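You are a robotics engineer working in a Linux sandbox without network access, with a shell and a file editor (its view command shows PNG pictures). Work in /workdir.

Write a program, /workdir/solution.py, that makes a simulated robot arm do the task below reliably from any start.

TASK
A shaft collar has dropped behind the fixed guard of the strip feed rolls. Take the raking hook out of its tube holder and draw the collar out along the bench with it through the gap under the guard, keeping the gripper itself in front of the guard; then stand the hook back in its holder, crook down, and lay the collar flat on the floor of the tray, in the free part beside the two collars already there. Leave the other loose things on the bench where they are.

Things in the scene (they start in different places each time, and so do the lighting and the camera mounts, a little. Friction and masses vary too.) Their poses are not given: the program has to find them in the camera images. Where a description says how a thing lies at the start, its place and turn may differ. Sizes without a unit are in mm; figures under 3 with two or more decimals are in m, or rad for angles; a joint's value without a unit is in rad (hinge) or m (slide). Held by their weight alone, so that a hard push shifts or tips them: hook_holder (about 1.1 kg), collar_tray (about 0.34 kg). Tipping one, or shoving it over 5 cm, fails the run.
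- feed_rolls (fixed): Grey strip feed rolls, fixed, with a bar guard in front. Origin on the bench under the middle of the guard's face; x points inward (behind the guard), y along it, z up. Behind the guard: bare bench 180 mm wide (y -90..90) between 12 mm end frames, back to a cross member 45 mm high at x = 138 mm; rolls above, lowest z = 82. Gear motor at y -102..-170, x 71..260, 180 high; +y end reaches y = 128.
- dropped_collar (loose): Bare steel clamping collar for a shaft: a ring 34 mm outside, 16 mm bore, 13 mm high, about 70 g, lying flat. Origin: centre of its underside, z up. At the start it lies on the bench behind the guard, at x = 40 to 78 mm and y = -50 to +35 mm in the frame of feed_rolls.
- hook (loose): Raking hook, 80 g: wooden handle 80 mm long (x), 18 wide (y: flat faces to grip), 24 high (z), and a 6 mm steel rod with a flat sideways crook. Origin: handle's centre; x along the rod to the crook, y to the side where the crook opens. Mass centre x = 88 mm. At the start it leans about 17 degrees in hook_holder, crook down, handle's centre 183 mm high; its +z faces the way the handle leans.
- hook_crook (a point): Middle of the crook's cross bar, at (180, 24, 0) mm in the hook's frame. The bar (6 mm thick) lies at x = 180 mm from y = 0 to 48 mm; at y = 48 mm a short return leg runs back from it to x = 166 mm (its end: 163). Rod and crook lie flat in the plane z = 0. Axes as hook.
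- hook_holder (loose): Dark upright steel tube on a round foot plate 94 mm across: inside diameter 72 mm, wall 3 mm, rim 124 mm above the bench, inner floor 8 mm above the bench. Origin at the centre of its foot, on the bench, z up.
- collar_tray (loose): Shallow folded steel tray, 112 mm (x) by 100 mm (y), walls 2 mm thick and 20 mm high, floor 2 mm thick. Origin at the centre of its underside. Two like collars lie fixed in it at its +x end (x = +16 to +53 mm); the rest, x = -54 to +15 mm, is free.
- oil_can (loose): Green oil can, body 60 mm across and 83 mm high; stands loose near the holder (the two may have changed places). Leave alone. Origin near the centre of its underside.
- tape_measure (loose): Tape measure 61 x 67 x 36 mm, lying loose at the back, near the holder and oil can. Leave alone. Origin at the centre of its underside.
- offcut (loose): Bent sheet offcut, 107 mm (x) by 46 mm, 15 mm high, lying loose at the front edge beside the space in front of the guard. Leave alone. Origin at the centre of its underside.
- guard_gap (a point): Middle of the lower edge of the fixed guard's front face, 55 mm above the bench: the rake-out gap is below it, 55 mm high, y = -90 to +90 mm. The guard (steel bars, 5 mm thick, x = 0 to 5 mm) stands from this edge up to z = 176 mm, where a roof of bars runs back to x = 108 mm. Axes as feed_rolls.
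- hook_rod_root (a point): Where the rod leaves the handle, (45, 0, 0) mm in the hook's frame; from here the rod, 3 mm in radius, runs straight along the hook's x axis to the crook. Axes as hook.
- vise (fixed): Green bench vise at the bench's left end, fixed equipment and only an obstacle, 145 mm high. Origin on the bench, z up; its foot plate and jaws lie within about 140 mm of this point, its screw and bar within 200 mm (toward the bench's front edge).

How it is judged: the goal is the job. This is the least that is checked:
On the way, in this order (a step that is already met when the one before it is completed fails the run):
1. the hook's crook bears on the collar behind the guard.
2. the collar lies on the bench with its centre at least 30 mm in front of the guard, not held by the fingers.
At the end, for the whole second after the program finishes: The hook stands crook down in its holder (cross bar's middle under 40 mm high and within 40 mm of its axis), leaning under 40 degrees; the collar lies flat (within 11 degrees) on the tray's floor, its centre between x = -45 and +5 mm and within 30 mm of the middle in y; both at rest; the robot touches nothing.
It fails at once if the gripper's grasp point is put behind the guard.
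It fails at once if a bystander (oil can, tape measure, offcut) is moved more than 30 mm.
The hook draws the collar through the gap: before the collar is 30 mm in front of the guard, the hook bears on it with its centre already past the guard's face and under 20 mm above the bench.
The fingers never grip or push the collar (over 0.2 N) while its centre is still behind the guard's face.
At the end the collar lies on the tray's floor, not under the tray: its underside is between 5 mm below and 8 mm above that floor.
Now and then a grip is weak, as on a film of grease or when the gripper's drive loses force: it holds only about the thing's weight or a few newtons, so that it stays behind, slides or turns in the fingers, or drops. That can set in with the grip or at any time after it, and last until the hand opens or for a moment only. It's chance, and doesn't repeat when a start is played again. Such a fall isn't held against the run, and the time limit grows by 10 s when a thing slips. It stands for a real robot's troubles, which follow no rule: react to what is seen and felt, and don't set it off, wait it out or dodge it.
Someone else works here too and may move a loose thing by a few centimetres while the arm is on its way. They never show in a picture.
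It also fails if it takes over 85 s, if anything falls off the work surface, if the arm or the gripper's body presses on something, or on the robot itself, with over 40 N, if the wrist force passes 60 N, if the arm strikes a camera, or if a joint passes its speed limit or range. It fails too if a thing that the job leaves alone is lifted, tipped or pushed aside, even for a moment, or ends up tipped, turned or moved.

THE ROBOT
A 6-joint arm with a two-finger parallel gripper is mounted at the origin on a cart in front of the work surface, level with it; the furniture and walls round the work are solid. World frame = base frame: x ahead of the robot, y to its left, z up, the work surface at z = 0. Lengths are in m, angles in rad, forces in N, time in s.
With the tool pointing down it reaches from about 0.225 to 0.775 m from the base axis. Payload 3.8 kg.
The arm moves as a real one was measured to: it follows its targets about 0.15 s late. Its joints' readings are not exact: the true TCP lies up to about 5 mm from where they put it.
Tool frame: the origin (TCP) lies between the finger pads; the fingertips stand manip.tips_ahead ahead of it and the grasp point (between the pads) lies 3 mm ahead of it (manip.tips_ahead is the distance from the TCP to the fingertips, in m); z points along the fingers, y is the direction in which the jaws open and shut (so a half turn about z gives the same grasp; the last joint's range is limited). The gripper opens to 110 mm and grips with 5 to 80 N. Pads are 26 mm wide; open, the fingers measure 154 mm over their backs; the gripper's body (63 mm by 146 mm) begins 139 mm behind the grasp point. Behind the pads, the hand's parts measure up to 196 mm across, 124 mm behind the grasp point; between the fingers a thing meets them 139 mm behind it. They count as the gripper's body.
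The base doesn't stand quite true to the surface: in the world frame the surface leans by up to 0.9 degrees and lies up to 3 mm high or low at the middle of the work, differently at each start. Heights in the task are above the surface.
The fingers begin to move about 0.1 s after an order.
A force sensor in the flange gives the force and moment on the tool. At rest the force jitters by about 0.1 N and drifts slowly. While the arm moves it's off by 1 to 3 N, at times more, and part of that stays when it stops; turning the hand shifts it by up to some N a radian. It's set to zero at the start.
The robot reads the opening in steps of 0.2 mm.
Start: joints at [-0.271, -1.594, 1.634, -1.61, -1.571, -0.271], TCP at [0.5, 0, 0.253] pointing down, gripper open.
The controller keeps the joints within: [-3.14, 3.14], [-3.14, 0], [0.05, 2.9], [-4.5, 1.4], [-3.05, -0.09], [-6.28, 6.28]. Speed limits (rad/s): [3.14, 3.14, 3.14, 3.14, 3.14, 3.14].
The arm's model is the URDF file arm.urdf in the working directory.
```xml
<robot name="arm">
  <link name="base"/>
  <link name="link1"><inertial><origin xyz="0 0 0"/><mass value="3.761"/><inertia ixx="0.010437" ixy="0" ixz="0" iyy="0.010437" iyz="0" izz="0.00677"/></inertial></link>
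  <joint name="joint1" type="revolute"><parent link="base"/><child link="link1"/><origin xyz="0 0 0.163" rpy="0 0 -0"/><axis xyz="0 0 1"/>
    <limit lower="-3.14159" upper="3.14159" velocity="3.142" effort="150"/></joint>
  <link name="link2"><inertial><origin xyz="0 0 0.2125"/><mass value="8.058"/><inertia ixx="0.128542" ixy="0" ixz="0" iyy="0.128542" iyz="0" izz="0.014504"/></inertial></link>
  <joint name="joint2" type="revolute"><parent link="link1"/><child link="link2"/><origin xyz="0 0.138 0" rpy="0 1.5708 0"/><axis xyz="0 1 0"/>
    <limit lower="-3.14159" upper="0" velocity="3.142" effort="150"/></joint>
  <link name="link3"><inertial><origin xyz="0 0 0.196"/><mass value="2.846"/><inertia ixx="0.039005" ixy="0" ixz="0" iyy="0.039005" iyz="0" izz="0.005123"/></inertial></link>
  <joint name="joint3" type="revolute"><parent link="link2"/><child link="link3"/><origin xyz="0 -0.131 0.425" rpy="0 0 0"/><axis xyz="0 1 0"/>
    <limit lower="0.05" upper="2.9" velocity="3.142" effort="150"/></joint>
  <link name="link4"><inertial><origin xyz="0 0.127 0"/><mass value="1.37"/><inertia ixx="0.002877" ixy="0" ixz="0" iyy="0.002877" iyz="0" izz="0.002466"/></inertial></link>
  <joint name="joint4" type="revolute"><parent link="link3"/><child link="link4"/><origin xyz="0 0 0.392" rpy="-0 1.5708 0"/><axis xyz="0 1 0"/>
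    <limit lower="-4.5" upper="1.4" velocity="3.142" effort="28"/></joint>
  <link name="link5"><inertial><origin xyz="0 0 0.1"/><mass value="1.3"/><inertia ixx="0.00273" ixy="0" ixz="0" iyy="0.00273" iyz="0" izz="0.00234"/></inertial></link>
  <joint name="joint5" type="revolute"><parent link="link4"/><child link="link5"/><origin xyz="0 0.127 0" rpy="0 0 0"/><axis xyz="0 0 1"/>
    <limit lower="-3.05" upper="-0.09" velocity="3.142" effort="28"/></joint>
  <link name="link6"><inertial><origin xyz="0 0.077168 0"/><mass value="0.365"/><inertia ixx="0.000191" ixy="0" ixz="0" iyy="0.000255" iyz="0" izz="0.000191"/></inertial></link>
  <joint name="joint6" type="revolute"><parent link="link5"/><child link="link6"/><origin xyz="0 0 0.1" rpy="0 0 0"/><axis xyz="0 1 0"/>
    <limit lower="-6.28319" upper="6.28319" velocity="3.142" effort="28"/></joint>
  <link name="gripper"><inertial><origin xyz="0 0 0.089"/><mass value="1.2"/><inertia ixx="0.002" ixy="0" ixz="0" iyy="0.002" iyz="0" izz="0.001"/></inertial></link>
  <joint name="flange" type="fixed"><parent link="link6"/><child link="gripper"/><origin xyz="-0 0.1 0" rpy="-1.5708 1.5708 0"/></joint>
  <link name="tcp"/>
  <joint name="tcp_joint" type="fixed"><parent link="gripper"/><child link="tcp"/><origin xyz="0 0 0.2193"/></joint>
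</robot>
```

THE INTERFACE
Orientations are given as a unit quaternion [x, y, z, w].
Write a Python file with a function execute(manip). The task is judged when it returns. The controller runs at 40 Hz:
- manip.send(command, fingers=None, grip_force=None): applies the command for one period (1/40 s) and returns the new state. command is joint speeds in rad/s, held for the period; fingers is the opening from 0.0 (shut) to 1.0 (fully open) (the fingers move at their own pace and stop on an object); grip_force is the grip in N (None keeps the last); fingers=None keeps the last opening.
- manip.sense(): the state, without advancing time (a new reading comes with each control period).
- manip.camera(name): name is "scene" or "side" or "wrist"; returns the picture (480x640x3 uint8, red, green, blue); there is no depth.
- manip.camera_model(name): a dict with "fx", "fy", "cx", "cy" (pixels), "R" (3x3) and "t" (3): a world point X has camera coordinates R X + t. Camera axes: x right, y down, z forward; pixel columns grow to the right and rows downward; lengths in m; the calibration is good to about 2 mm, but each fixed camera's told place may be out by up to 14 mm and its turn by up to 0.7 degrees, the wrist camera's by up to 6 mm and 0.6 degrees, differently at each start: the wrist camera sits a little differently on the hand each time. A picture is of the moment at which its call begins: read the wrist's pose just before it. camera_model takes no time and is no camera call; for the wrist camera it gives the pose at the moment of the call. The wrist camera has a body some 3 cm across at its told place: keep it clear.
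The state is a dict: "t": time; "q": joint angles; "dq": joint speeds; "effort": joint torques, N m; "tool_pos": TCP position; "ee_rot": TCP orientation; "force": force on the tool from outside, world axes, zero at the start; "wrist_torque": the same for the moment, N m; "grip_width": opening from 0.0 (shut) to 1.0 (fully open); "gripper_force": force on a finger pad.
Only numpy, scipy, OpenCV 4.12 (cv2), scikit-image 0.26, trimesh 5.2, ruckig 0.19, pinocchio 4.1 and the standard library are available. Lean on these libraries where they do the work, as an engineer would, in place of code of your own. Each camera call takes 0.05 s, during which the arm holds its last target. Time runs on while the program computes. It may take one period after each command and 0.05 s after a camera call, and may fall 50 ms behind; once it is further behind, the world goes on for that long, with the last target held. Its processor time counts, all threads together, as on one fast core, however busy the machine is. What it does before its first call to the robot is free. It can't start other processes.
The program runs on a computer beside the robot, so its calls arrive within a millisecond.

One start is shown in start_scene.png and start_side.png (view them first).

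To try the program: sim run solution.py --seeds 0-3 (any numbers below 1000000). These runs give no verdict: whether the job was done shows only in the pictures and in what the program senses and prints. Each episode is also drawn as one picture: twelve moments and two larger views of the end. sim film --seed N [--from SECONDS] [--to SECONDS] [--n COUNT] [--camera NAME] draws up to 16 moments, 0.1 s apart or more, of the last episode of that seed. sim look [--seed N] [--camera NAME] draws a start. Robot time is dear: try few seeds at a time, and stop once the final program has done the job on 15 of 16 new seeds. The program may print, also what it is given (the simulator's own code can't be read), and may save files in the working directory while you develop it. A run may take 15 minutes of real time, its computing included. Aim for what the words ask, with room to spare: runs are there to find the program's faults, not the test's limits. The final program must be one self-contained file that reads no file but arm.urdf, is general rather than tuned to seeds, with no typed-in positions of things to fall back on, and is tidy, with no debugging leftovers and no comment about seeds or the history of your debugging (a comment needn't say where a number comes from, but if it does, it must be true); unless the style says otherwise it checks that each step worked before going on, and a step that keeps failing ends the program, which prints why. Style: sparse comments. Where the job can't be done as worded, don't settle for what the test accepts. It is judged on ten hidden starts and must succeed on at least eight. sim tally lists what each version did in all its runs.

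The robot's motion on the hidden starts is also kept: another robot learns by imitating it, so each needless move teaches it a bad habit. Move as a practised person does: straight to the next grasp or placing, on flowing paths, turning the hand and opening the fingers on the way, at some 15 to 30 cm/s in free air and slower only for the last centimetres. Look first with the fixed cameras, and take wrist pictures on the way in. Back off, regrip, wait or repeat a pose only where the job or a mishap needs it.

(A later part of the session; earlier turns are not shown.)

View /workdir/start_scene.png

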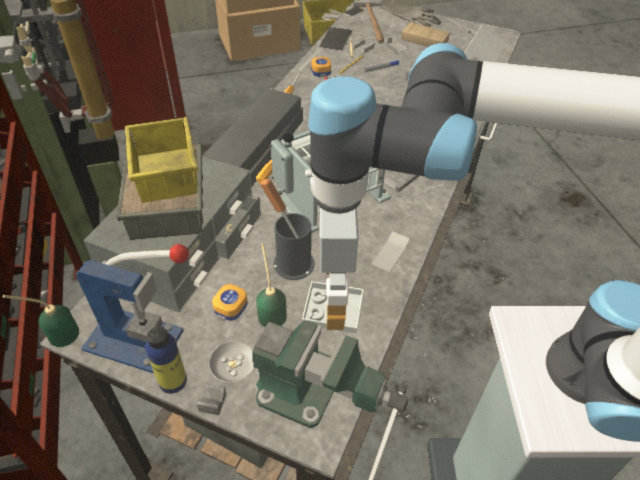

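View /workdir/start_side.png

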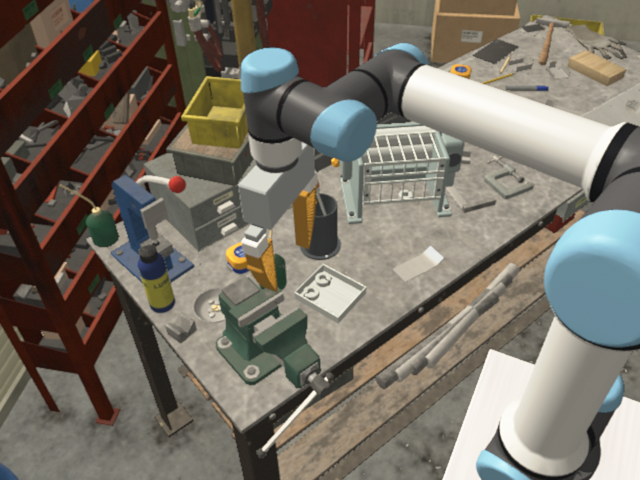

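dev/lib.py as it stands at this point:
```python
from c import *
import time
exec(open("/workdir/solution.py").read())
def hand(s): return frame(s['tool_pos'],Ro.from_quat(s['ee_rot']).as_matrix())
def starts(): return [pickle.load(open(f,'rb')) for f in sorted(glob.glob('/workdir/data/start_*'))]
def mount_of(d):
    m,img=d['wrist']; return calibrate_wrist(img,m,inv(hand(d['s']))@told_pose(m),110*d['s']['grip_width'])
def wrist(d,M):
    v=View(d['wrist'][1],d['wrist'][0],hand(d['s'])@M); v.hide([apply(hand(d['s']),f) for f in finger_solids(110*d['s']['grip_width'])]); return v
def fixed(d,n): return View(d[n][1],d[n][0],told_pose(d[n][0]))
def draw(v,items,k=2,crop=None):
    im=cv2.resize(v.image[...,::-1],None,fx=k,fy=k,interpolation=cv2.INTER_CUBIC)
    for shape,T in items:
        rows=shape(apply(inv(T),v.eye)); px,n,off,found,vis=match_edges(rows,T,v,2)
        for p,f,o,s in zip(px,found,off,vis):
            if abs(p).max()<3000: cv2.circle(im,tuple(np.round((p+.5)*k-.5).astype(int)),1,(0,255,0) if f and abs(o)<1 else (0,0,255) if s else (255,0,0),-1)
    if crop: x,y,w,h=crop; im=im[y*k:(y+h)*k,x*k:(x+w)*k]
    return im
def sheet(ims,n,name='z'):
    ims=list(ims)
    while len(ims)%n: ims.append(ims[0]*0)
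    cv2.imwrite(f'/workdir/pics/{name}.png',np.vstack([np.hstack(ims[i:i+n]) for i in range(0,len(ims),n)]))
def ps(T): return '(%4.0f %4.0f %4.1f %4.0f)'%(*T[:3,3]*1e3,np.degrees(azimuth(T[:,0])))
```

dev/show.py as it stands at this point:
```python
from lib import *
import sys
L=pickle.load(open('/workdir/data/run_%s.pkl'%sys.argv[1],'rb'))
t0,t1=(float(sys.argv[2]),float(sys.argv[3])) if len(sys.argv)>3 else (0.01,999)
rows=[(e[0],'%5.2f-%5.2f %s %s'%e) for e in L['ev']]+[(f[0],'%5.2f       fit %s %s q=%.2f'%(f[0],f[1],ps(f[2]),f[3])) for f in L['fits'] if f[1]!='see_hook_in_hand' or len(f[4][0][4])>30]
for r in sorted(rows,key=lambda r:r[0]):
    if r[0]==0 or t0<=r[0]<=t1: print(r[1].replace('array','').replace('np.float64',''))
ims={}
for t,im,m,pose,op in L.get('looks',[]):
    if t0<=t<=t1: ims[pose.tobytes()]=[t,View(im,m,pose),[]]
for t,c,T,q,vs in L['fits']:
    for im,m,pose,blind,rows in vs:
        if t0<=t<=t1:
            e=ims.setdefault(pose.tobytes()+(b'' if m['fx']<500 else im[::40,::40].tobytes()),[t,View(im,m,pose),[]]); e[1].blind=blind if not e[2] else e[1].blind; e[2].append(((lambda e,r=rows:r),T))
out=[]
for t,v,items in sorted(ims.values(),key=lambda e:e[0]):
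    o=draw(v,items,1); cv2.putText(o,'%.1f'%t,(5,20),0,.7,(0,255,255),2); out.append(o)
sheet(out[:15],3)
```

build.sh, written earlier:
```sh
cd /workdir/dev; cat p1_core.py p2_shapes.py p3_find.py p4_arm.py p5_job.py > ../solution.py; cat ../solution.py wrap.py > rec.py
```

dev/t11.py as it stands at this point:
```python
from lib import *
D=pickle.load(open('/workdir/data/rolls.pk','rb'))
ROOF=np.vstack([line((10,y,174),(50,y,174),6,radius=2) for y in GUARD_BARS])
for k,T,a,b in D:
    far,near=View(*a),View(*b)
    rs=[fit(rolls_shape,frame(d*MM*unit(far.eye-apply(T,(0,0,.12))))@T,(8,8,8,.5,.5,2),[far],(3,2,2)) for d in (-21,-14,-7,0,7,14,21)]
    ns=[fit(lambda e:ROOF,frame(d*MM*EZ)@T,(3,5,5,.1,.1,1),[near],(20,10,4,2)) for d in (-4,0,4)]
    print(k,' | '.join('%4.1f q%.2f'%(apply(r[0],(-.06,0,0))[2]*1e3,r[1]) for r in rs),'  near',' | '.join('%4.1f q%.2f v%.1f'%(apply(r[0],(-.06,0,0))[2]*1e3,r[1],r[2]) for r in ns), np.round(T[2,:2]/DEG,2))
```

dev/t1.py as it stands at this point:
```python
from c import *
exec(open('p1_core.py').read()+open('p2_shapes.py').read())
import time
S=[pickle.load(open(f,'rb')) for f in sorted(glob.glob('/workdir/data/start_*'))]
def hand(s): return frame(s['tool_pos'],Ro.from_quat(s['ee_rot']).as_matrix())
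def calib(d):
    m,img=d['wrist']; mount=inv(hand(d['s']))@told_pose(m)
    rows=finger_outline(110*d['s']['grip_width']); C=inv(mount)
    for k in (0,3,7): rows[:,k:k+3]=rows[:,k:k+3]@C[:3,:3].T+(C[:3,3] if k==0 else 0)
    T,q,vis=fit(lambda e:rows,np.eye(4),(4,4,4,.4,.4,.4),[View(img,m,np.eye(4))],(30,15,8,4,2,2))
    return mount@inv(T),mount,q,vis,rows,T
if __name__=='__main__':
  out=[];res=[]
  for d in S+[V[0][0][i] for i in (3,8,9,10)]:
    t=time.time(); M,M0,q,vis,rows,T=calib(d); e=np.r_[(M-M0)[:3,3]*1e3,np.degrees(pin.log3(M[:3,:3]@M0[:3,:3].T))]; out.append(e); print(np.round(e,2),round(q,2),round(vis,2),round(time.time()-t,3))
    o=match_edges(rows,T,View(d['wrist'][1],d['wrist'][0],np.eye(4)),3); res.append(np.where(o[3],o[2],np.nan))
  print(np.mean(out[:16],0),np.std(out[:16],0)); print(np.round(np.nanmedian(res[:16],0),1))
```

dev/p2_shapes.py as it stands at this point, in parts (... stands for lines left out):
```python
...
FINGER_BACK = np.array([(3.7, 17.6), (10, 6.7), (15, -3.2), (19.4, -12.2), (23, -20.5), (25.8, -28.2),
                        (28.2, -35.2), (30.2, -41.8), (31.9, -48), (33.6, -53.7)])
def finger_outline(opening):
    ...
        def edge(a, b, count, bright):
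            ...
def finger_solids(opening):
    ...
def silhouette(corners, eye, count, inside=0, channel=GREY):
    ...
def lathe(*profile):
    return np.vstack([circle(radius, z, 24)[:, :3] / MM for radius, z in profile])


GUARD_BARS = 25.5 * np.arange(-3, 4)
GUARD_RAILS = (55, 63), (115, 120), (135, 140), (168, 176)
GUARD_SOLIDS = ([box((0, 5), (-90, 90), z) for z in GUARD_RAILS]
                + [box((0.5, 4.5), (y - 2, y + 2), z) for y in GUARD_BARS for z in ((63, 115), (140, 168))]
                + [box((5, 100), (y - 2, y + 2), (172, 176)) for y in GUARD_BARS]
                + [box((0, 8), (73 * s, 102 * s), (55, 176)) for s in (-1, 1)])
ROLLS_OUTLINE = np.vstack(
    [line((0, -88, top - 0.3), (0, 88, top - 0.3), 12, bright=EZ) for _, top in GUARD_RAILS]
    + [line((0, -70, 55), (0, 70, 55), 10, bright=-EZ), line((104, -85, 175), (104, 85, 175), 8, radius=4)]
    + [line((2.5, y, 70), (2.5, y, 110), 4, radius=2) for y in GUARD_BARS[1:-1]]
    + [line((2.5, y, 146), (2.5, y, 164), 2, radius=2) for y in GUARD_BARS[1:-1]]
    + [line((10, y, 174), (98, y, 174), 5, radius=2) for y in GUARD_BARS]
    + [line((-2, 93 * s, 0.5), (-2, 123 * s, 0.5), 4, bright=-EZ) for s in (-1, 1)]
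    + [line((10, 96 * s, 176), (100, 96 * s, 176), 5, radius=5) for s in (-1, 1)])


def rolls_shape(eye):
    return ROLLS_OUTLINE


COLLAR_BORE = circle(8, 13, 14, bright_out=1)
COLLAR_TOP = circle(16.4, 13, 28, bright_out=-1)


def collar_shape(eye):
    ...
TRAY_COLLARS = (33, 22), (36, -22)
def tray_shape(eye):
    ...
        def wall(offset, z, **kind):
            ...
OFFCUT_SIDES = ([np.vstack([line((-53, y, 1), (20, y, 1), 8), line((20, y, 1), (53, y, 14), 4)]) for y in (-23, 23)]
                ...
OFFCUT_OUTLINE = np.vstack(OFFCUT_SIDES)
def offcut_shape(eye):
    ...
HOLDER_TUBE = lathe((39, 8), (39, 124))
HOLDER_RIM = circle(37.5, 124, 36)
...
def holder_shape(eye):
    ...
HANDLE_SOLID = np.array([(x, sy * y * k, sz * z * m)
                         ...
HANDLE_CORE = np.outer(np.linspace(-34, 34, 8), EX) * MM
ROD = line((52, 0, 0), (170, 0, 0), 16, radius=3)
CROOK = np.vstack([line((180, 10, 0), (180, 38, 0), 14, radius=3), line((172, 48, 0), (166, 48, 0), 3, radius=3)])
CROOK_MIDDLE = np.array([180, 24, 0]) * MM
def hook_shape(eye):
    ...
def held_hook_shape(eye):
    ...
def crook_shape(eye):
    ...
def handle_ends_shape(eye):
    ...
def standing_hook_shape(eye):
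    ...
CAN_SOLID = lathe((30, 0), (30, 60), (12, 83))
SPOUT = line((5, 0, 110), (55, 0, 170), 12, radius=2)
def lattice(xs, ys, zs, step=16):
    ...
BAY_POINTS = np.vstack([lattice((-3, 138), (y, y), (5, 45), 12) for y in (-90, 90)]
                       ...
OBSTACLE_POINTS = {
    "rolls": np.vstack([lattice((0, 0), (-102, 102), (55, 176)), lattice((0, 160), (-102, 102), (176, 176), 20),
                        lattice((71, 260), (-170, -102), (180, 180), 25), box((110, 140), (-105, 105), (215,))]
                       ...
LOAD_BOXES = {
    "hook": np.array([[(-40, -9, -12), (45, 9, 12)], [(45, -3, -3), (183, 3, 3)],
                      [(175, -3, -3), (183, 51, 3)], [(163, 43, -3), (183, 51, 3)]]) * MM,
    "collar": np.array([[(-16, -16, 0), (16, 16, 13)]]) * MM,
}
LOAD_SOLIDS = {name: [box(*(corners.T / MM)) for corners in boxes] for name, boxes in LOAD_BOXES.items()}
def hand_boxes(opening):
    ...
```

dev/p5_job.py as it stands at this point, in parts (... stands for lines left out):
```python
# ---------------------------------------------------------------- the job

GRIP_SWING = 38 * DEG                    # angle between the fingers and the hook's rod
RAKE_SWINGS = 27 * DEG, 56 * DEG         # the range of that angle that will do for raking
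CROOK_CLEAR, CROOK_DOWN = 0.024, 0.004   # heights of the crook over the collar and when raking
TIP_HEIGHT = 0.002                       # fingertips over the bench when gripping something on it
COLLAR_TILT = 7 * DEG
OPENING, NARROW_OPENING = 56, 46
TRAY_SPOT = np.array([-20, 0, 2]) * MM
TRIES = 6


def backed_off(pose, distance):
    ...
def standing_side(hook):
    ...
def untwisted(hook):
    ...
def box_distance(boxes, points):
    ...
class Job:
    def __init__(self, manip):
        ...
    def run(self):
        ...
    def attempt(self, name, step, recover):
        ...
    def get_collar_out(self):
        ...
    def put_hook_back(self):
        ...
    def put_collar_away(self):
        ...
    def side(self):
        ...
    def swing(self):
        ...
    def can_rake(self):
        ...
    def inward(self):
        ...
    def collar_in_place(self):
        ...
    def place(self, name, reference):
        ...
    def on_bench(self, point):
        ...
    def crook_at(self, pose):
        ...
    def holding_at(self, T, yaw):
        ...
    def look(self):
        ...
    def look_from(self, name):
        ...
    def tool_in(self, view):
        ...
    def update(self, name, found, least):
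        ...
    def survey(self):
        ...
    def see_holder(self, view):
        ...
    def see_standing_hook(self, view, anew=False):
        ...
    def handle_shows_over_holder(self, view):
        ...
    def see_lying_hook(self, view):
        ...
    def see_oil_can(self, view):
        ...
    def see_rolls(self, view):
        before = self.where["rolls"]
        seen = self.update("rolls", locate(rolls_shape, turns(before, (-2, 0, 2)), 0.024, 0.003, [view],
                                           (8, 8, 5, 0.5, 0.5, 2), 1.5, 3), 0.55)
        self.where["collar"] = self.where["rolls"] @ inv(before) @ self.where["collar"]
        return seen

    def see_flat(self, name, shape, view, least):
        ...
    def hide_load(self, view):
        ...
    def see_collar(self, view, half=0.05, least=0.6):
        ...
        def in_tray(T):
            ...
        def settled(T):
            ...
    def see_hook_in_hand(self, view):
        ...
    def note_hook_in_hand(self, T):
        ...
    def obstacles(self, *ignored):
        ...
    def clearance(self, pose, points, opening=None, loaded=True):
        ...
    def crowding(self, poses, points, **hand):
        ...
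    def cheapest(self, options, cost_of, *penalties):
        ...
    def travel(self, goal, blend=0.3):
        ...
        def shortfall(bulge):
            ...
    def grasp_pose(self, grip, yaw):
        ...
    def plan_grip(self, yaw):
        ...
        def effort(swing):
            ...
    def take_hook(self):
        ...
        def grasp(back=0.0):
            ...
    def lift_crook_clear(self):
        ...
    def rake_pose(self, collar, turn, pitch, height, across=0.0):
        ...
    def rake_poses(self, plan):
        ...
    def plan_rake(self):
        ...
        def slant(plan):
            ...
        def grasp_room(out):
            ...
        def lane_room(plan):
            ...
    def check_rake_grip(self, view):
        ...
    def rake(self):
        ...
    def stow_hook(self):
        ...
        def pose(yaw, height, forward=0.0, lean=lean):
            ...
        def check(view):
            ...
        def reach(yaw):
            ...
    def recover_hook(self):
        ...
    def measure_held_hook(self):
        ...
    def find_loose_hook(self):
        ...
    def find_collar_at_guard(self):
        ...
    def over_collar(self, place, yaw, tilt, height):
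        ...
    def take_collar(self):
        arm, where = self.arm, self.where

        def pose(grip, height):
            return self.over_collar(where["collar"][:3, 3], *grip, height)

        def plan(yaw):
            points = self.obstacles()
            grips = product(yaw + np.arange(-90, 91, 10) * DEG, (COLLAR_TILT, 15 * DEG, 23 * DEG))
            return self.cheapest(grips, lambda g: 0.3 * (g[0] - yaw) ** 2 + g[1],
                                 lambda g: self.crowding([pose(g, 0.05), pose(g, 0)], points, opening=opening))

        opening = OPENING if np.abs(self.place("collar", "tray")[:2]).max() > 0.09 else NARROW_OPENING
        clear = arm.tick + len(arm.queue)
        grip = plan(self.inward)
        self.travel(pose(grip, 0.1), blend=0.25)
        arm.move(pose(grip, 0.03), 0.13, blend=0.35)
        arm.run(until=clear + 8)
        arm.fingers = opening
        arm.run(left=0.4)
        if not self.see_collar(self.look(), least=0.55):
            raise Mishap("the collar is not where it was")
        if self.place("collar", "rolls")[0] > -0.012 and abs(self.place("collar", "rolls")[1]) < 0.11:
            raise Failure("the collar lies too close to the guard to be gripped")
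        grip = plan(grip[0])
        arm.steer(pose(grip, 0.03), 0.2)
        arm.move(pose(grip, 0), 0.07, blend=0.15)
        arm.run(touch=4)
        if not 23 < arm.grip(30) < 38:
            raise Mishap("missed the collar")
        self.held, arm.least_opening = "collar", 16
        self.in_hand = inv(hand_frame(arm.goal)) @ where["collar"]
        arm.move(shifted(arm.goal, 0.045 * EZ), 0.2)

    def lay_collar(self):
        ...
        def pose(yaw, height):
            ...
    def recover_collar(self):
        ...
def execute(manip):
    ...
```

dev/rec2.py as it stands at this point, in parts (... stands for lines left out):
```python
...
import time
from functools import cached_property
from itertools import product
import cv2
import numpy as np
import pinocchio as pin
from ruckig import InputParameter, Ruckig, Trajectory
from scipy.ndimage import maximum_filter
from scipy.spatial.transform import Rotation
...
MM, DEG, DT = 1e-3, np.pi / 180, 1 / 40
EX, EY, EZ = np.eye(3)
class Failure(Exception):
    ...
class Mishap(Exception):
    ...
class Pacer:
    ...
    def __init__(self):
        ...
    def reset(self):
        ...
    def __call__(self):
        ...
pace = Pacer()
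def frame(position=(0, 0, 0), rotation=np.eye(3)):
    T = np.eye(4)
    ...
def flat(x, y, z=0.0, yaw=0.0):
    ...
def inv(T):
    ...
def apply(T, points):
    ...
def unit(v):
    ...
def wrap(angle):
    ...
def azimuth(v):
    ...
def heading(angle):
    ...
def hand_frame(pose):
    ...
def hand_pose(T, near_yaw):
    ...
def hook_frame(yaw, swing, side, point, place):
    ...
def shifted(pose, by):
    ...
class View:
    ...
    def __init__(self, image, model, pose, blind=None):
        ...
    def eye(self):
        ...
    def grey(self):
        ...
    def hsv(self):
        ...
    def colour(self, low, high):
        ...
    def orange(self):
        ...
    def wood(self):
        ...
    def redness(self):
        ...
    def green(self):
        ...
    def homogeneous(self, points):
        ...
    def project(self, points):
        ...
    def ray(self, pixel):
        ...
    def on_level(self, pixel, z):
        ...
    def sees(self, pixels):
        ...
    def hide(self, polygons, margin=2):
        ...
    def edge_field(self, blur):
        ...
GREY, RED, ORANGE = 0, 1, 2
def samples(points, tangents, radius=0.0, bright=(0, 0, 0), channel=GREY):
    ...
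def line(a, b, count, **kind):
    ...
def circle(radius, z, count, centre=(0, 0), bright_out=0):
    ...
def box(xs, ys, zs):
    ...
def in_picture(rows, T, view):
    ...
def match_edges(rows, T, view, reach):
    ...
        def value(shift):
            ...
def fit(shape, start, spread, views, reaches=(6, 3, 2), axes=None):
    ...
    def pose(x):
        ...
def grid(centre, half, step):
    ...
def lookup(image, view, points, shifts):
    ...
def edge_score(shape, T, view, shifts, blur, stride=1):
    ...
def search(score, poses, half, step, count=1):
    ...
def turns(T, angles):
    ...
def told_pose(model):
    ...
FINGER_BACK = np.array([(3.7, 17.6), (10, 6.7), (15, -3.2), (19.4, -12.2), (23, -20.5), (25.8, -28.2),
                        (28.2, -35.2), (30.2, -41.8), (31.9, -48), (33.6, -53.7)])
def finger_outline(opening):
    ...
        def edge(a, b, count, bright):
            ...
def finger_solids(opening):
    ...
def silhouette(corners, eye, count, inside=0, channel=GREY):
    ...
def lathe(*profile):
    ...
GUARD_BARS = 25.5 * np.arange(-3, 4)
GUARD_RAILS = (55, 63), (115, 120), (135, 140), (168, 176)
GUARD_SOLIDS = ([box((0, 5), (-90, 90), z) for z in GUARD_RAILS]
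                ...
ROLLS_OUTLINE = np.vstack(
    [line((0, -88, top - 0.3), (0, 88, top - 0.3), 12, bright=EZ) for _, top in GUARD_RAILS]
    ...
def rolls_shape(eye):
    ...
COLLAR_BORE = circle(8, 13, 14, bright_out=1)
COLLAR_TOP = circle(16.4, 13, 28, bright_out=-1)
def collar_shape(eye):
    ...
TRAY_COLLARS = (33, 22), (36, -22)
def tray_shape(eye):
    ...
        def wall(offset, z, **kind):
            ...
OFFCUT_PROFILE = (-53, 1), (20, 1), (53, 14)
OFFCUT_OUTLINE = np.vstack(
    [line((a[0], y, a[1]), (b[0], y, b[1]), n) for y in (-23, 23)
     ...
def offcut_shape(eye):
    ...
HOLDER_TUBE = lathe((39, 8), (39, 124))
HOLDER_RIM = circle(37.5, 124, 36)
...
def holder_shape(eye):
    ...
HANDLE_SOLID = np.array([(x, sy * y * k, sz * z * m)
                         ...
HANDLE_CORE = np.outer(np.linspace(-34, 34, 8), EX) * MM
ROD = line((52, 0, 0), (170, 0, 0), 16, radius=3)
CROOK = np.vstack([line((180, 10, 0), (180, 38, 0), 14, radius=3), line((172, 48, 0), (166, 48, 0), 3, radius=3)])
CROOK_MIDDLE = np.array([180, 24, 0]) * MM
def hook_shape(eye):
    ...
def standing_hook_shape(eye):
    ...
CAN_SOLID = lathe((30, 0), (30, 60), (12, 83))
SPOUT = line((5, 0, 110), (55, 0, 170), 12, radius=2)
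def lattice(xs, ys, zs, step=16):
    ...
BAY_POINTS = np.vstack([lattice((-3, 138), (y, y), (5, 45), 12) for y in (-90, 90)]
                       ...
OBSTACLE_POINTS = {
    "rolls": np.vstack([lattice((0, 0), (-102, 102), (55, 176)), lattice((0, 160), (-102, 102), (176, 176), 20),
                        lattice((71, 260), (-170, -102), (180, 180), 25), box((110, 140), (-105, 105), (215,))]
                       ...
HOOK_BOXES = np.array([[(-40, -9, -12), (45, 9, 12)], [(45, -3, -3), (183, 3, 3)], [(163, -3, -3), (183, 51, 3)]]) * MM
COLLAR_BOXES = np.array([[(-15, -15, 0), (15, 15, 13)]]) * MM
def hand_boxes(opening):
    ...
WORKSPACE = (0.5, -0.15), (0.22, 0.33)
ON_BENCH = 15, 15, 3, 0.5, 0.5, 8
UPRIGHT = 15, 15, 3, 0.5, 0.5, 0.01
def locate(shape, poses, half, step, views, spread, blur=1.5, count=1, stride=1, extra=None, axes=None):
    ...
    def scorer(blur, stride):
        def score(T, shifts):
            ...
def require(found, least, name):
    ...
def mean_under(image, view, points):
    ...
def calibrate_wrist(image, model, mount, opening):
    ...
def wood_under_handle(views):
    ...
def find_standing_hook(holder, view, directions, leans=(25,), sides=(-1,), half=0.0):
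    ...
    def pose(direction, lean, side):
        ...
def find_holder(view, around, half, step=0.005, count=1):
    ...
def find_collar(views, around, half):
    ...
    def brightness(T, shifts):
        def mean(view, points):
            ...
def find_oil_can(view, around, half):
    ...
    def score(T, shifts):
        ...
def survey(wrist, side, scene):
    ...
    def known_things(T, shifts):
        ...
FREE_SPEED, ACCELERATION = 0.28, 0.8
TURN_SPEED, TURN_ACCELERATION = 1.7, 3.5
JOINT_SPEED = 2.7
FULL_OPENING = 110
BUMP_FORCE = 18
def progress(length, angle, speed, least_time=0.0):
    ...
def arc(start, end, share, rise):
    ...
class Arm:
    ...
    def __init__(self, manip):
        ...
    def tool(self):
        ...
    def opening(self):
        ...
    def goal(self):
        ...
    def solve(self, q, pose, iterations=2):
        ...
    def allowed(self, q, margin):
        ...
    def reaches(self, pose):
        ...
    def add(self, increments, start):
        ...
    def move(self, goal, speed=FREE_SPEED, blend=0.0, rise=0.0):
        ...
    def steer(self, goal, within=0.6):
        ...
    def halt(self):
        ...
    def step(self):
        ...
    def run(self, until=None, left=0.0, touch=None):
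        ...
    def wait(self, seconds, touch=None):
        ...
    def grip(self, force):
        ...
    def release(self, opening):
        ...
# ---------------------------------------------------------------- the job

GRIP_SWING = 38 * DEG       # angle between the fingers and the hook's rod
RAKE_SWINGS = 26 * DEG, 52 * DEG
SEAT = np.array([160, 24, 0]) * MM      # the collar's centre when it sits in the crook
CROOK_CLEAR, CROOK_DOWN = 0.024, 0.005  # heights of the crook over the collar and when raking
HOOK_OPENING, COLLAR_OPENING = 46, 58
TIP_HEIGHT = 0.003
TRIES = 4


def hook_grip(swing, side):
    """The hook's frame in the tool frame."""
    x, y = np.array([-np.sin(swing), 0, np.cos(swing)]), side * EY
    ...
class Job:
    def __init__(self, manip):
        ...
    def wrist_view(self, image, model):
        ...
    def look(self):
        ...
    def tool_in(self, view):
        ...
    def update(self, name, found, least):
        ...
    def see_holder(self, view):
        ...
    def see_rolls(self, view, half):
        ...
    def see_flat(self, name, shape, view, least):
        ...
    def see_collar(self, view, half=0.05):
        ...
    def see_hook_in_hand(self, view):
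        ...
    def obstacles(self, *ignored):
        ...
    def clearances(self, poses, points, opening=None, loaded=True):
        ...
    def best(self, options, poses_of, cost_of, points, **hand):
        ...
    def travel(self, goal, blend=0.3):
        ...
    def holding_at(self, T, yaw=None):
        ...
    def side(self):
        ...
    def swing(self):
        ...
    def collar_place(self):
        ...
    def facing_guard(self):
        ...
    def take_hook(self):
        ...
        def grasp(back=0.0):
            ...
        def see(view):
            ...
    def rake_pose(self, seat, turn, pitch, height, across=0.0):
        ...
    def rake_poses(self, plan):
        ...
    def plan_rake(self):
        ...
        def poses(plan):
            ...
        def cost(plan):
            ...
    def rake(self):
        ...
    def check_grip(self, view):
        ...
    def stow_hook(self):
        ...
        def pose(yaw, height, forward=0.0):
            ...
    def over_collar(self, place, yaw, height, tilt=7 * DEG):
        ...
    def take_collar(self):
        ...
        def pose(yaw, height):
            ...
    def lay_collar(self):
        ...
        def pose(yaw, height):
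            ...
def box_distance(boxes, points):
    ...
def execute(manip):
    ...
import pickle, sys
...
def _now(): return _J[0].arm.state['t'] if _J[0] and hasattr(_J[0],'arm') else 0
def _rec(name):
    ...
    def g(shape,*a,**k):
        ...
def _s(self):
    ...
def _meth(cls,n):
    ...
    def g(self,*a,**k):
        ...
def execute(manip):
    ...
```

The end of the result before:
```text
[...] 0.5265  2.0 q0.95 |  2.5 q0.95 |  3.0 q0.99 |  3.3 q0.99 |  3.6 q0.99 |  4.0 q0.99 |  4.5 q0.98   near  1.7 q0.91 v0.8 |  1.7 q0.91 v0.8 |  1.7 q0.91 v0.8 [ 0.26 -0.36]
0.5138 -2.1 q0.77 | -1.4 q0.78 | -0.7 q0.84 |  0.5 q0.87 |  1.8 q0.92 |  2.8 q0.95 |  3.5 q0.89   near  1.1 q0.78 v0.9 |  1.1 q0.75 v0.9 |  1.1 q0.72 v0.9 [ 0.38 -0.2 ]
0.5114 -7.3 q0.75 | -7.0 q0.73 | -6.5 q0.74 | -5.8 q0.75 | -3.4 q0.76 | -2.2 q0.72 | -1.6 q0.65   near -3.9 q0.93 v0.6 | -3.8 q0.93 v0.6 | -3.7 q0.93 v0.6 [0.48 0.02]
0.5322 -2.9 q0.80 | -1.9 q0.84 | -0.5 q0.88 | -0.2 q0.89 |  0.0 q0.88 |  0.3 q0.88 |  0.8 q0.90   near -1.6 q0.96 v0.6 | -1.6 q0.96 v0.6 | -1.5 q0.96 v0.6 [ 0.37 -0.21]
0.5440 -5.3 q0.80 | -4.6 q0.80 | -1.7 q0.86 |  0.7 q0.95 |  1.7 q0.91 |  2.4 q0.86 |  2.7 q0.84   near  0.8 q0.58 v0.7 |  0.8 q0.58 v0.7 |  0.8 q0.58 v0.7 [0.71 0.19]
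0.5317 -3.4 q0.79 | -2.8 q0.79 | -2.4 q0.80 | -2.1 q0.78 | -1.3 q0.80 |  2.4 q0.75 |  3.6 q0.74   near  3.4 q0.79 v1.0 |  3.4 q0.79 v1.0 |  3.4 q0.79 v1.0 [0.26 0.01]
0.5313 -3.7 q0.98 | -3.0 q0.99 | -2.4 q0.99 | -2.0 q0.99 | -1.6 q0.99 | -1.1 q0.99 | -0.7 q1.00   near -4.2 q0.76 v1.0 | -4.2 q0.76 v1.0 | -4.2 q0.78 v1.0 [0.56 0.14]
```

```bash
cd /workdir/dev && cat > t12.py <<'E'
from lib import *
D=pickle.load(open('/workdir/data/rolls.pk','rb'))
ROOF=np.vstack([line((10,y,173),(50,y,173),6,radius=2) for y in GUARD_BARS])
faces=[];feet=[];P=[]
for k,T,a,b in D:
    far,near=View(*a),View(*b)
    z=apply(fit(lambda e:ROOF,T,(3,5,5,.1,.1,1),[near],(20,10,4,2))[0],(-.06,0,0))[2]
    u=unit(far.eye-apply(T,(0,0,.12))); T2=frame(u*(z-apply(T,(-.06,0,0))[2])/u[2])@T
    T2,q,_=fit(rolls_shape,T2,(8,8,.2,.3,.3,2),[far],(3,2,2,2)); P.append((z,T2)); print(k,'%.1f %.2f'%(z*1e3,q),end='; ')
    def rect(pts):
        px=far.project(apply(T2,pts*MM)).astype(np.float32); return cv2.remap(far.image,px,None,cv2.INTER_CUBIC).astype(np.float32)
    Y,Z=np.meshgrid(np.arange(135,-135,-.2),np.arange(185,45,-.2)); faces.append(rect(np.stack([0*Y-2,Y,Z],-1)))
    Y,X=np.meshgrid(np.arange(135,-135,-.2),np.arange(45,-25,-.2)); feet.append(rect(np.stack([X,Y,0*Y+14],-1)))
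pickle.dump(P,open('/workdir/data/rollsP.pk','wb'))
im=np.vstack([np.median(faces,0),np.median(feet,0)])[...,::-1].clip(0,255).astype(np.uint8).copy()
for y in range(-130,131,10): cv2.putText(im,str(y),(int((135-y)*5)-10,700),0,.35,(0,255,255),1); im[680:690,int((135-y)*5)]=(0,255,255)
for z in range(50,181,10): cv2.putText(im,str(z),(12,int((185-z)*5)),0,.35,(0,255,255),1); im[int((185-z)*5),:10]=(0,255,255)
cv2.imwrite('/workdir/pics/z.png',im)
E
OMP_NUM_THREADS=1 python t12.py
```

View /workdir/pics/z.png

```text
0.5258 -3.6 0.99; 0.5190 -1.7 0.89; 0.5318 5.9 0.77; 0.5573 2.8 0.95; 0.5248 0.2 0.96; 0.5527 -1.3 0.86; 0.5423 0.7 0.98; 0.5265 2.7 0.99; 0.5138 2.1 0.84; 0.5114 -2.8 0.65; 0.5322 -0.6 0.89; 0.5440 1.8 0.84; 0.5317 4.4 0.73; 0.5313 -3.2 1.00;
```

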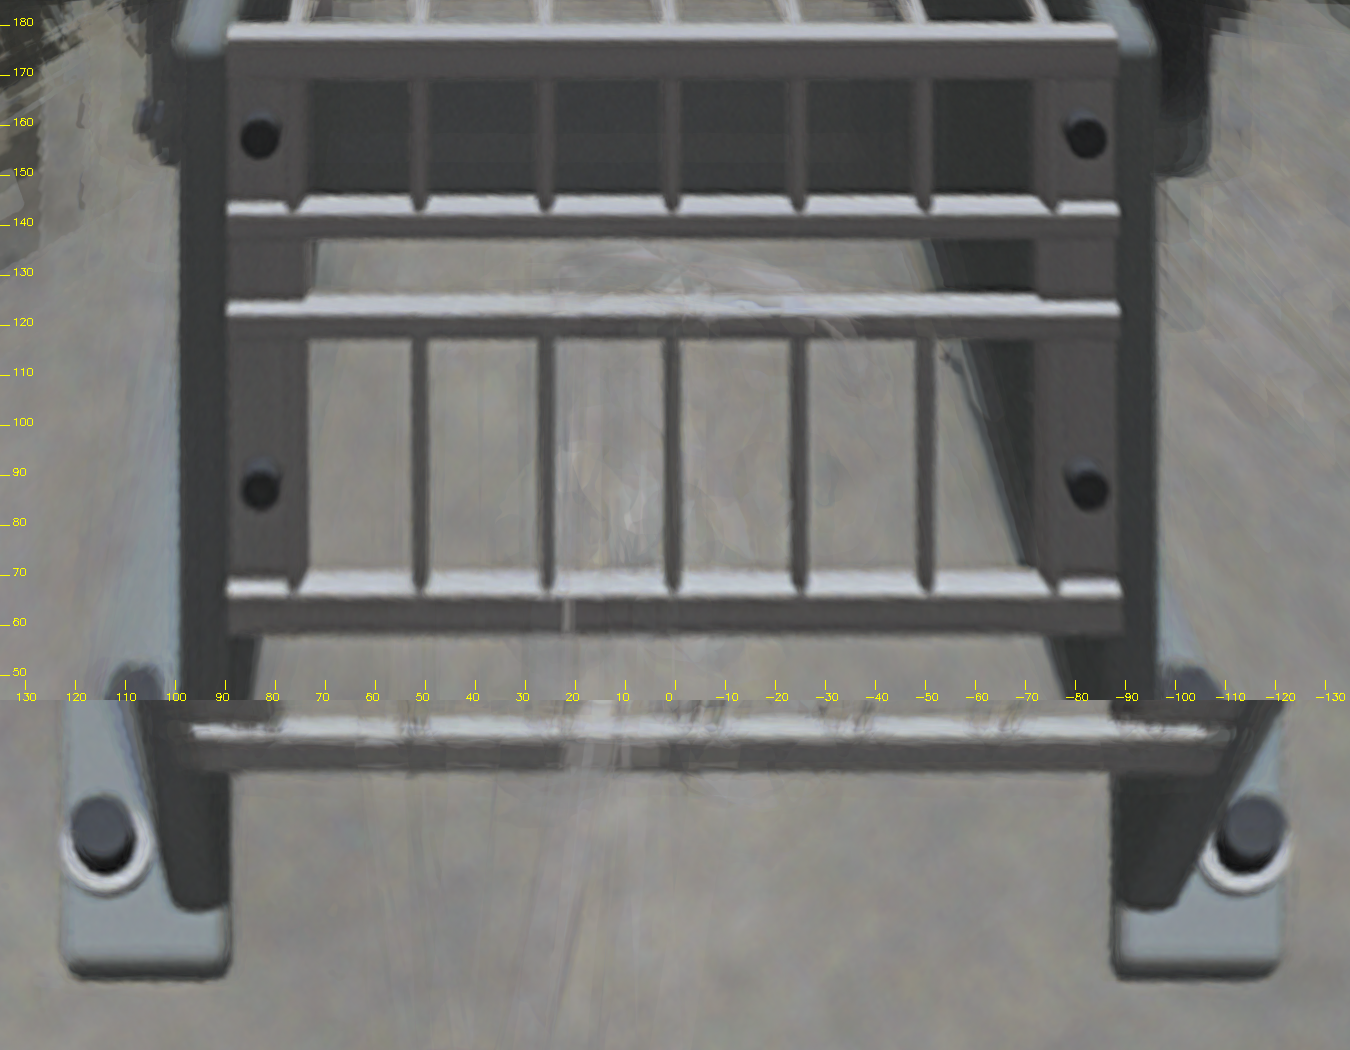

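```bash
cd /workdir/dev && cat > t13.py <<'E'
from lib import *
D=pickle.load(open('/workdir/data/rolls.pk','rb')); P=pickle.load(open('/workdir/data/rollsP.pk','rb'))
def face_bolt(y,z):
    r=circle(4,0,10,bright_out=1); 
    for k in (0,3,7): r[:,k:k+3]=r[:,[k+2,k,k+1]]
    r[:,:3]+=np.array([-2,y,z])*MM; return r
FEET=np.vstack([np.vstack([circle(6,14,12,(18.5,114.5*s),1)]) for s in(-1,1)])
WASH=np.vstack([circle(9,9,16,(18.5,114.5*s),-1)[5:12] for s in(-1,1)])
FACE=np.vstack([face_bolt(83*s,z) for s in(-1,1) for z in(87,157)])
ENDS=np.vstack([line((0,90*s,t+.2),(5,90*s,t+.2),2,bright=-s*EY) for s in(-1,1) for _,t in GUARD_RAILS])
nb=np.vstack([ROLLS_OUTLINE[ROLLS_OUTLINE[:,6]==0]])
for name,rows in dict(base=ROLLS_OUTLINE,feet=np.vstack([ROLLS_OUTLINE,FEET]),both=np.vstack([ROLLS_OUTLINE,FEET,FACE]),all=np.vstack([ROLLS_OUTLINE,FEET,FACE,ENDS]),nobars=np.vstack([nb,FEET,FACE,ENDS])).items():
    E=[];Q=[]
    for (k,T,a,b),(z,_) in zip(D,P):
        far=View(*a)
        rs=[fit(lambda e:rows,frame(d*MM*unit(far.eye-apply(T,(0,0,.12))))@T,(8,8,8,.5,.5,2),[far],(4,3,2)) for d in (-10,0,10)]
        E.append([(apply(r[0],(-.06,0,0))[2]-z)*1e3 for r in rs]); Q.append([r[1] for r in rs])
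    E=np.array(E);Q=np.array(Q); best=E[np.arange(len(E)),Q.argmax(1)]
    print(name,'mid',np.round(E[:,1],1),'\n   best',np.round(best,1),'sd %.2f %.2f spread %.1f'%(E[:,1].std(),best.std(),np.ptp(E,axis=1).mean()),np.round(Q.max(1),2))
E
OMP_NUM_THREADS=1 python t13.py
```

```text
base mid [ 0.3  0.8 -3.9  0.6  0.9  0.4  1.6  0.6 -1.  -2.9  0.3 -1.1 -6.5  1.2] 
   best [ 0.7  2.  -2.1  0.3  0.5  0.2  1.2  1.1  0.2 -0.4 -0.  -1.1 -3.1  0.6] sd 2.23 1.28 spread 1.8 [1.   0.91 0.86 0.95 0.97 0.86 0.98 0.99 0.95 0.77 0.89 0.96 0.83 0.99]
feet mid [ 0.6  1.3 -2.7  0.7  1.   0.5  1.8  0.8  0.  -0.6  0.5 -0.5 -3.2  1.5] 
   best [ 0.9  2.  -1.4  0.4  1.3  0.7  2.1  0.8  0.  -0.6  0.1 -0.5 -2.   1.5] sd 1.40 1.17 spread 1.4 [0.91 0.85 0.77 0.83 0.9  0.8  0.91 0.9  0.83 0.69 0.81 0.83 0.77 0.88]
both mid [ 0.6  0.5 -1.8  0.2  0.5  0.4  1.1 -0.1 -0.4 -0.8 -0.1 -1.3 -1.6  0.6] 
   best [ 0.1  0.8 -2.  -0.1  0.7  0.4  0.5 -0.3 -0.4 -1.2 -0.4 -1.3 -1.9  0.1] sd 0.87 0.88 spread 0.6 [0.86 0.82 0.83 0.85 0.9  0.8  0.9  0.9  0.87 0.71 0.84 0.86 0.76 0.88]
all mid [ 0.2  0.7 -1.4  0.3  0.7  0.5  1.4  0.2  0.3 -0.3  0.  -0.8 -1.2  0.9] 
   best [-0.   0.8 -1.2  0.5  0.6  0.3  1.4 -0.1  0.1 -0.7 -0.2 -0.8 -1.2  0.6] sd 0.75 0.73 spread 0.4 [0.85 0.82 0.81 0.83 0.9  0.8  0.88 0.89 0.86 0.72 0.83 0.86 0.74 0.86]
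nobars mid [-1.   0.3 -1.6 -0.7  0.3 -0.3  0.4 -0.3 -0.3 -0.9 -0.7 -1.3 -1.3  0. ] 
   best [-0.7  0.3 -1.4 -0.8  0.5  0.   0.7 -0.5 -0.6 -0.6 -0.8 -1.3 -1.4 -0.2] sd 0.62 0.66 spread 0.5 [0.84 0.84 0.86 0.81 0.88 0.86 0.87 0.86 0.83 0.76 0.87 0.83 0.76 0.84]
```

```bash
cd /workdir/dev && cat > ed.py <<'E'
def sub(f,a,b):
    s=open(f).read(); assert s.count(a)==1,(f,a,s.count(a)); open(f,'w').write(s.replace(a,b))
E
python - <<'E'
from ed import sub
sub('p2_shapes.py','''def rolls_shape(eye):
    return ROLLS_OUTLINE
''','''FACE_BOLT = circle(4, -2, 10, bright_out=1)[:, [2, 0, 1, 5, 3, 4, 6, 9, 7, 8, 10]]
ROLLS_DETAIL = np.vstack(
    [ROLLS_OUTLINE] + [circle(6, 14, 12, (18.5, 114.5 * s), bright_out=1) for s in (-1, 1)]
    + [FACE_BOLT + np.r_[0, y, z, np.zeros(8)] * MM for y in (-83, 83) for z in (87, 157)]
    + [line((0, 90 * s, top), (5, 90 * s, top), 2, bright=-s * EY) for s in (-1, 1) for _, top in GUARD_RAILS])


def rolls_shape(eye):
    return ROLLS_OUTLINE


def close_rolls_shape(eye):
    """With the bolt heads and rail ends, which fix the distance and so the bench's height."""
    return ROLLS_DETAIL
''')
sub('p2_shapes.py','''for s in (-1, 1)])


FACE_BOLT''','''for s in (-1, 1)])
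FACE_BOLT''')
sub('p5_job.py','''locate(rolls_shape, turns(before, (-2, 0, 2)), 0.024, 0.003, [view],
                                           (8, 8, 5, 0.5, 0.5, 2), 1.5, 3), 0.55)''','''locate(close_rolls_shape, turns(before, (-2, 0, 2)), 0.024, 0.003, [view],
                                           (8, 8, 8, 0.5, 0.5, 2), 1.5, 3), 0.5)''')
sub('p5_job.py','TIP_HEIGHT = 0.002 ','TIP_HEIGHT = 0.003 ')
sub('p5_job.py','''        arm.move(pose(grip, 0), 0.07, blend=0.15)
        arm.run(touch=4)
''','''        arm.move(pose(grip, 0.004), 0.08, blend=0.15)
        arm.move(pose(grip, 0), 0.018, blend=0.12)
        if arm.wait(0.1, touch=4):
            rise = arm.tool[2, 3] - pose(grip, -TIP_HEIGHT)[2]
            if rise > 0.01:
                raise Mishap("touched something while reaching for the collar")
            # The fingertips have found the bench higher than it looked.
            for name in ("rolls", "tray", "collar"):
                where[name] = frame(rise * EZ) @ where[name]
            arm.steer(pose(grip, 0))
            arm.run()
''')
E
sh build.sh; cat > t14.py <<'E'
from lib import *
D=pickle.load(open('/workdir/data/rolls.pk','rb')); P=pickle.load(open('/workdir/data/rollsP.pk','rb'))
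rng=np.random.default_rng(0)
for (k,T,a,b),(z,_) in zip(D,P):
    far=View(*a);o=[]
    for i in range(6):
        S=T.copy(); S[:2,3]+=rng.uniform(-.012,.012,2); S[2,3]=0; S=flat(*S[:3,3],azimuth(T[:,0])+rng.uniform(-2,2)*DEG)
        t=time.process_time(); r=locate(close_rolls_shape,turns(S,(-2,0,2)),.024,.003,[far],(8,8,8,.5,.5,2),1.5,3)
        o.append('%4.1f q%.2f'%((apply(r[0],(-.06,0,0))[2]-z)*1e3,r[1]))
    print(k,' | '.join(o),round(time.process_time()-t,3))
E
OMP_NUM_THREADS=1 python t14.py; python show.py 0.5313 3 14 | grep -v move
```

View /workdir/pics/film_80_201.png

```text
0.5258  0.2 q0.83 |  0.1 q0.83 |  0.2 q0.83 |  0.2 q0.83 |  0.1 q0.83 |  0.2 q0.83 0.028
0.5190  0.7 q0.80 |  0.8 q0.80 |  0.8 q0.79 |  0.8 q0.79 |  0.8 q0.80 |  0.8 q0.78 0.022
0.5318 -1.4 q0.82 | -1.4 q0.82 | -1.4 q0.82 | -1.4 q0.82 | -1.4 q0.82 | -1.4 q0.82 0.022
0.5573 -0.0 q0.82 |  0.1 q0.83 |  0.1 q0.83 | -0.0 q0.82 | -0.0 q0.82 |  0.0 q0.82 0.023
0.5248  0.8 q0.90 |  0.8 q0.90 |  0.8 q0.90 |  0.8 q0.90 |  0.8 q0.90 |  0.8 q0.90 0.023
0.5527  0.6 q0.80 |  0.6 q0.80 |  0.6 q0.81 |  0.6 q0.81 |  0.6 q0.81 |  0.6 q0.80 0.024
0.5423  1.1 q0.84 |  1.1 q0.84 |  1.1 q0.84 |  1.1 q0.86 |  1.1 q0.84 |  1.1 q0.86 0.024
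0.5265  0.1 q0.86 |  0.1 q0.88 |  0.1 q0.86 |  0.1 q0.87 |  0.1 q0.87 |  0.1 q0.87 0.023
0.5138  0.3 q0.84 |  0.3 q0.84 |  0.3 q0.81 |  0.3 q0.85 |  0.3 q0.83 |  0.3 q0.84 0.022
0.5114 -0.4 q0.71 | -0.3 q0.71 | -0.3 q0.71 | -0.3 q0.71 | -0.3 q0.71 | -0.3 q0.71 0.023
0.5322  0.1 q0.82 |  0.2 q0.82 |  0.2 q0.82 |  0.1 q0.82 |  0.2 q0.82 |  0.1 q0.82 0.023
0.5440 -0.8 q0.82 | -0.8 q0.82 | -0.8 q0.82 | -0.8 q0.82 | -0.8 q0.82 | -0.8 q0.82 0.022
0.5317 -1.1 q0.74 | -1.1 q0.73 | -1.1 q0.74 | -1.1 q0.73 | -1.1 q0.73 | -1.1 q0.74 0.023
0.5313  0.9 q0.86 |  0.8 q0.87 |  0.8 q0.86 |  0.9 q0.86 |  0.8 q0.87 |  0.8 q0.87 0.023
 0.00- 1.36 survey None
 0.00       fit calibrate_wrist (  -1   -1  0.6    0) q=0.97
 0.00       fit find_holder ( 611 -263 -0.4   -0) q=0.87
 0.00       fit find_standing_hook ( 646 -311 173.4  150) q=1.00
 3.73- 4.03 grip 15.690678733031676
 4.03- 4.06 plan_rake ((-0.06, (6.938893903907228e-18), 0), (-0.08726646259971647))
 4.03- 6.71 rake EXC Mishap('the hook has turned too far in the fingers to rake with')
 4.06- 4.23 travel 285
 5.13- 5.36 see_hook_in_hand (([ 2.6,  0.1, 14.7]), (32.8), ([-94.9, -24.6, 166. ]))
 5.13       fit see_hook_in_hand ( 668 -327 311.9  152) q=0.60
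 6.48- 6.71 see_hook_in_hand (([-4.4,  0.1, -5.2]), (18.8), ([-62.4, -24.6, 165.1]))
 6.48       fit see_hook_in_hand ( 537 -253 396.5   42) q=0.46
 7.16- 7.16 see_hook_in_hand (([-4.6,  0.2, -5.4]), (18.8), ([-62.6, -23.4, 165. ]))
 7.16- 7.16 measure_held_hook None
 7.16- 7.31 find_collar_at_guard None
 7.16- 7.31 recover_hook None
 7.16       fit see_hook_in_hand ( 491 -225 382.1    5) q=0.62
 7.31- 7.33 travel 308
 7.31-12.11 stow_hook None
 7.31       fit find_collar ( 479 -438 -0.9  -62) q=0.96
 7.91- 7.91 see_hook_in_hand (([-4.7,  0.2, -5.7]), (18.6), ([-62.3, -24.1, 164.8]))
 7.91       fit see_hook_in_hand ( 520 -233 388.8   12) q=0.78
 7.98       fit find_holder ( 617 -270 -2.9   -0) q=0.86
 8.01       fit see_flat ( 472 -125 -1.3  -31) q=0.70
 8.03       fit see_flat ( 471 -127 -1.3  -31) q=0.72
 8.53- 8.53 see_hook_in_hand (([-4.9,  0.1, -6.1]), (18.6), ([-62.2, -24.4, 164.5]))
 8.53       fit see_hook_in_hand ( 599 -249 337.1   31) q=0.71
 8.61       fit find_holder ( 615 -269 -2.6   -0) q=0.88
11.36-11.36 halt [ 578.6 -263.6  186.8]
12.11-12.18 travel 476
12.11-15.08 take_hook None
12.56       fit find_holder ( 616 -269 -2.9   -0) q=0.95
12.63       fit find_standing_hook ( 556 -268 177.2   12) q=0.75
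13.66       fit find_holder ( 615 -268 -3.0   -0) q=0.92
13.76       fit find_standing_hook ( 555 -268 172.2   18) q=0.86
13.76       fit find_oil_can ( 602 -144 -2.6   -0) q=0.93
```

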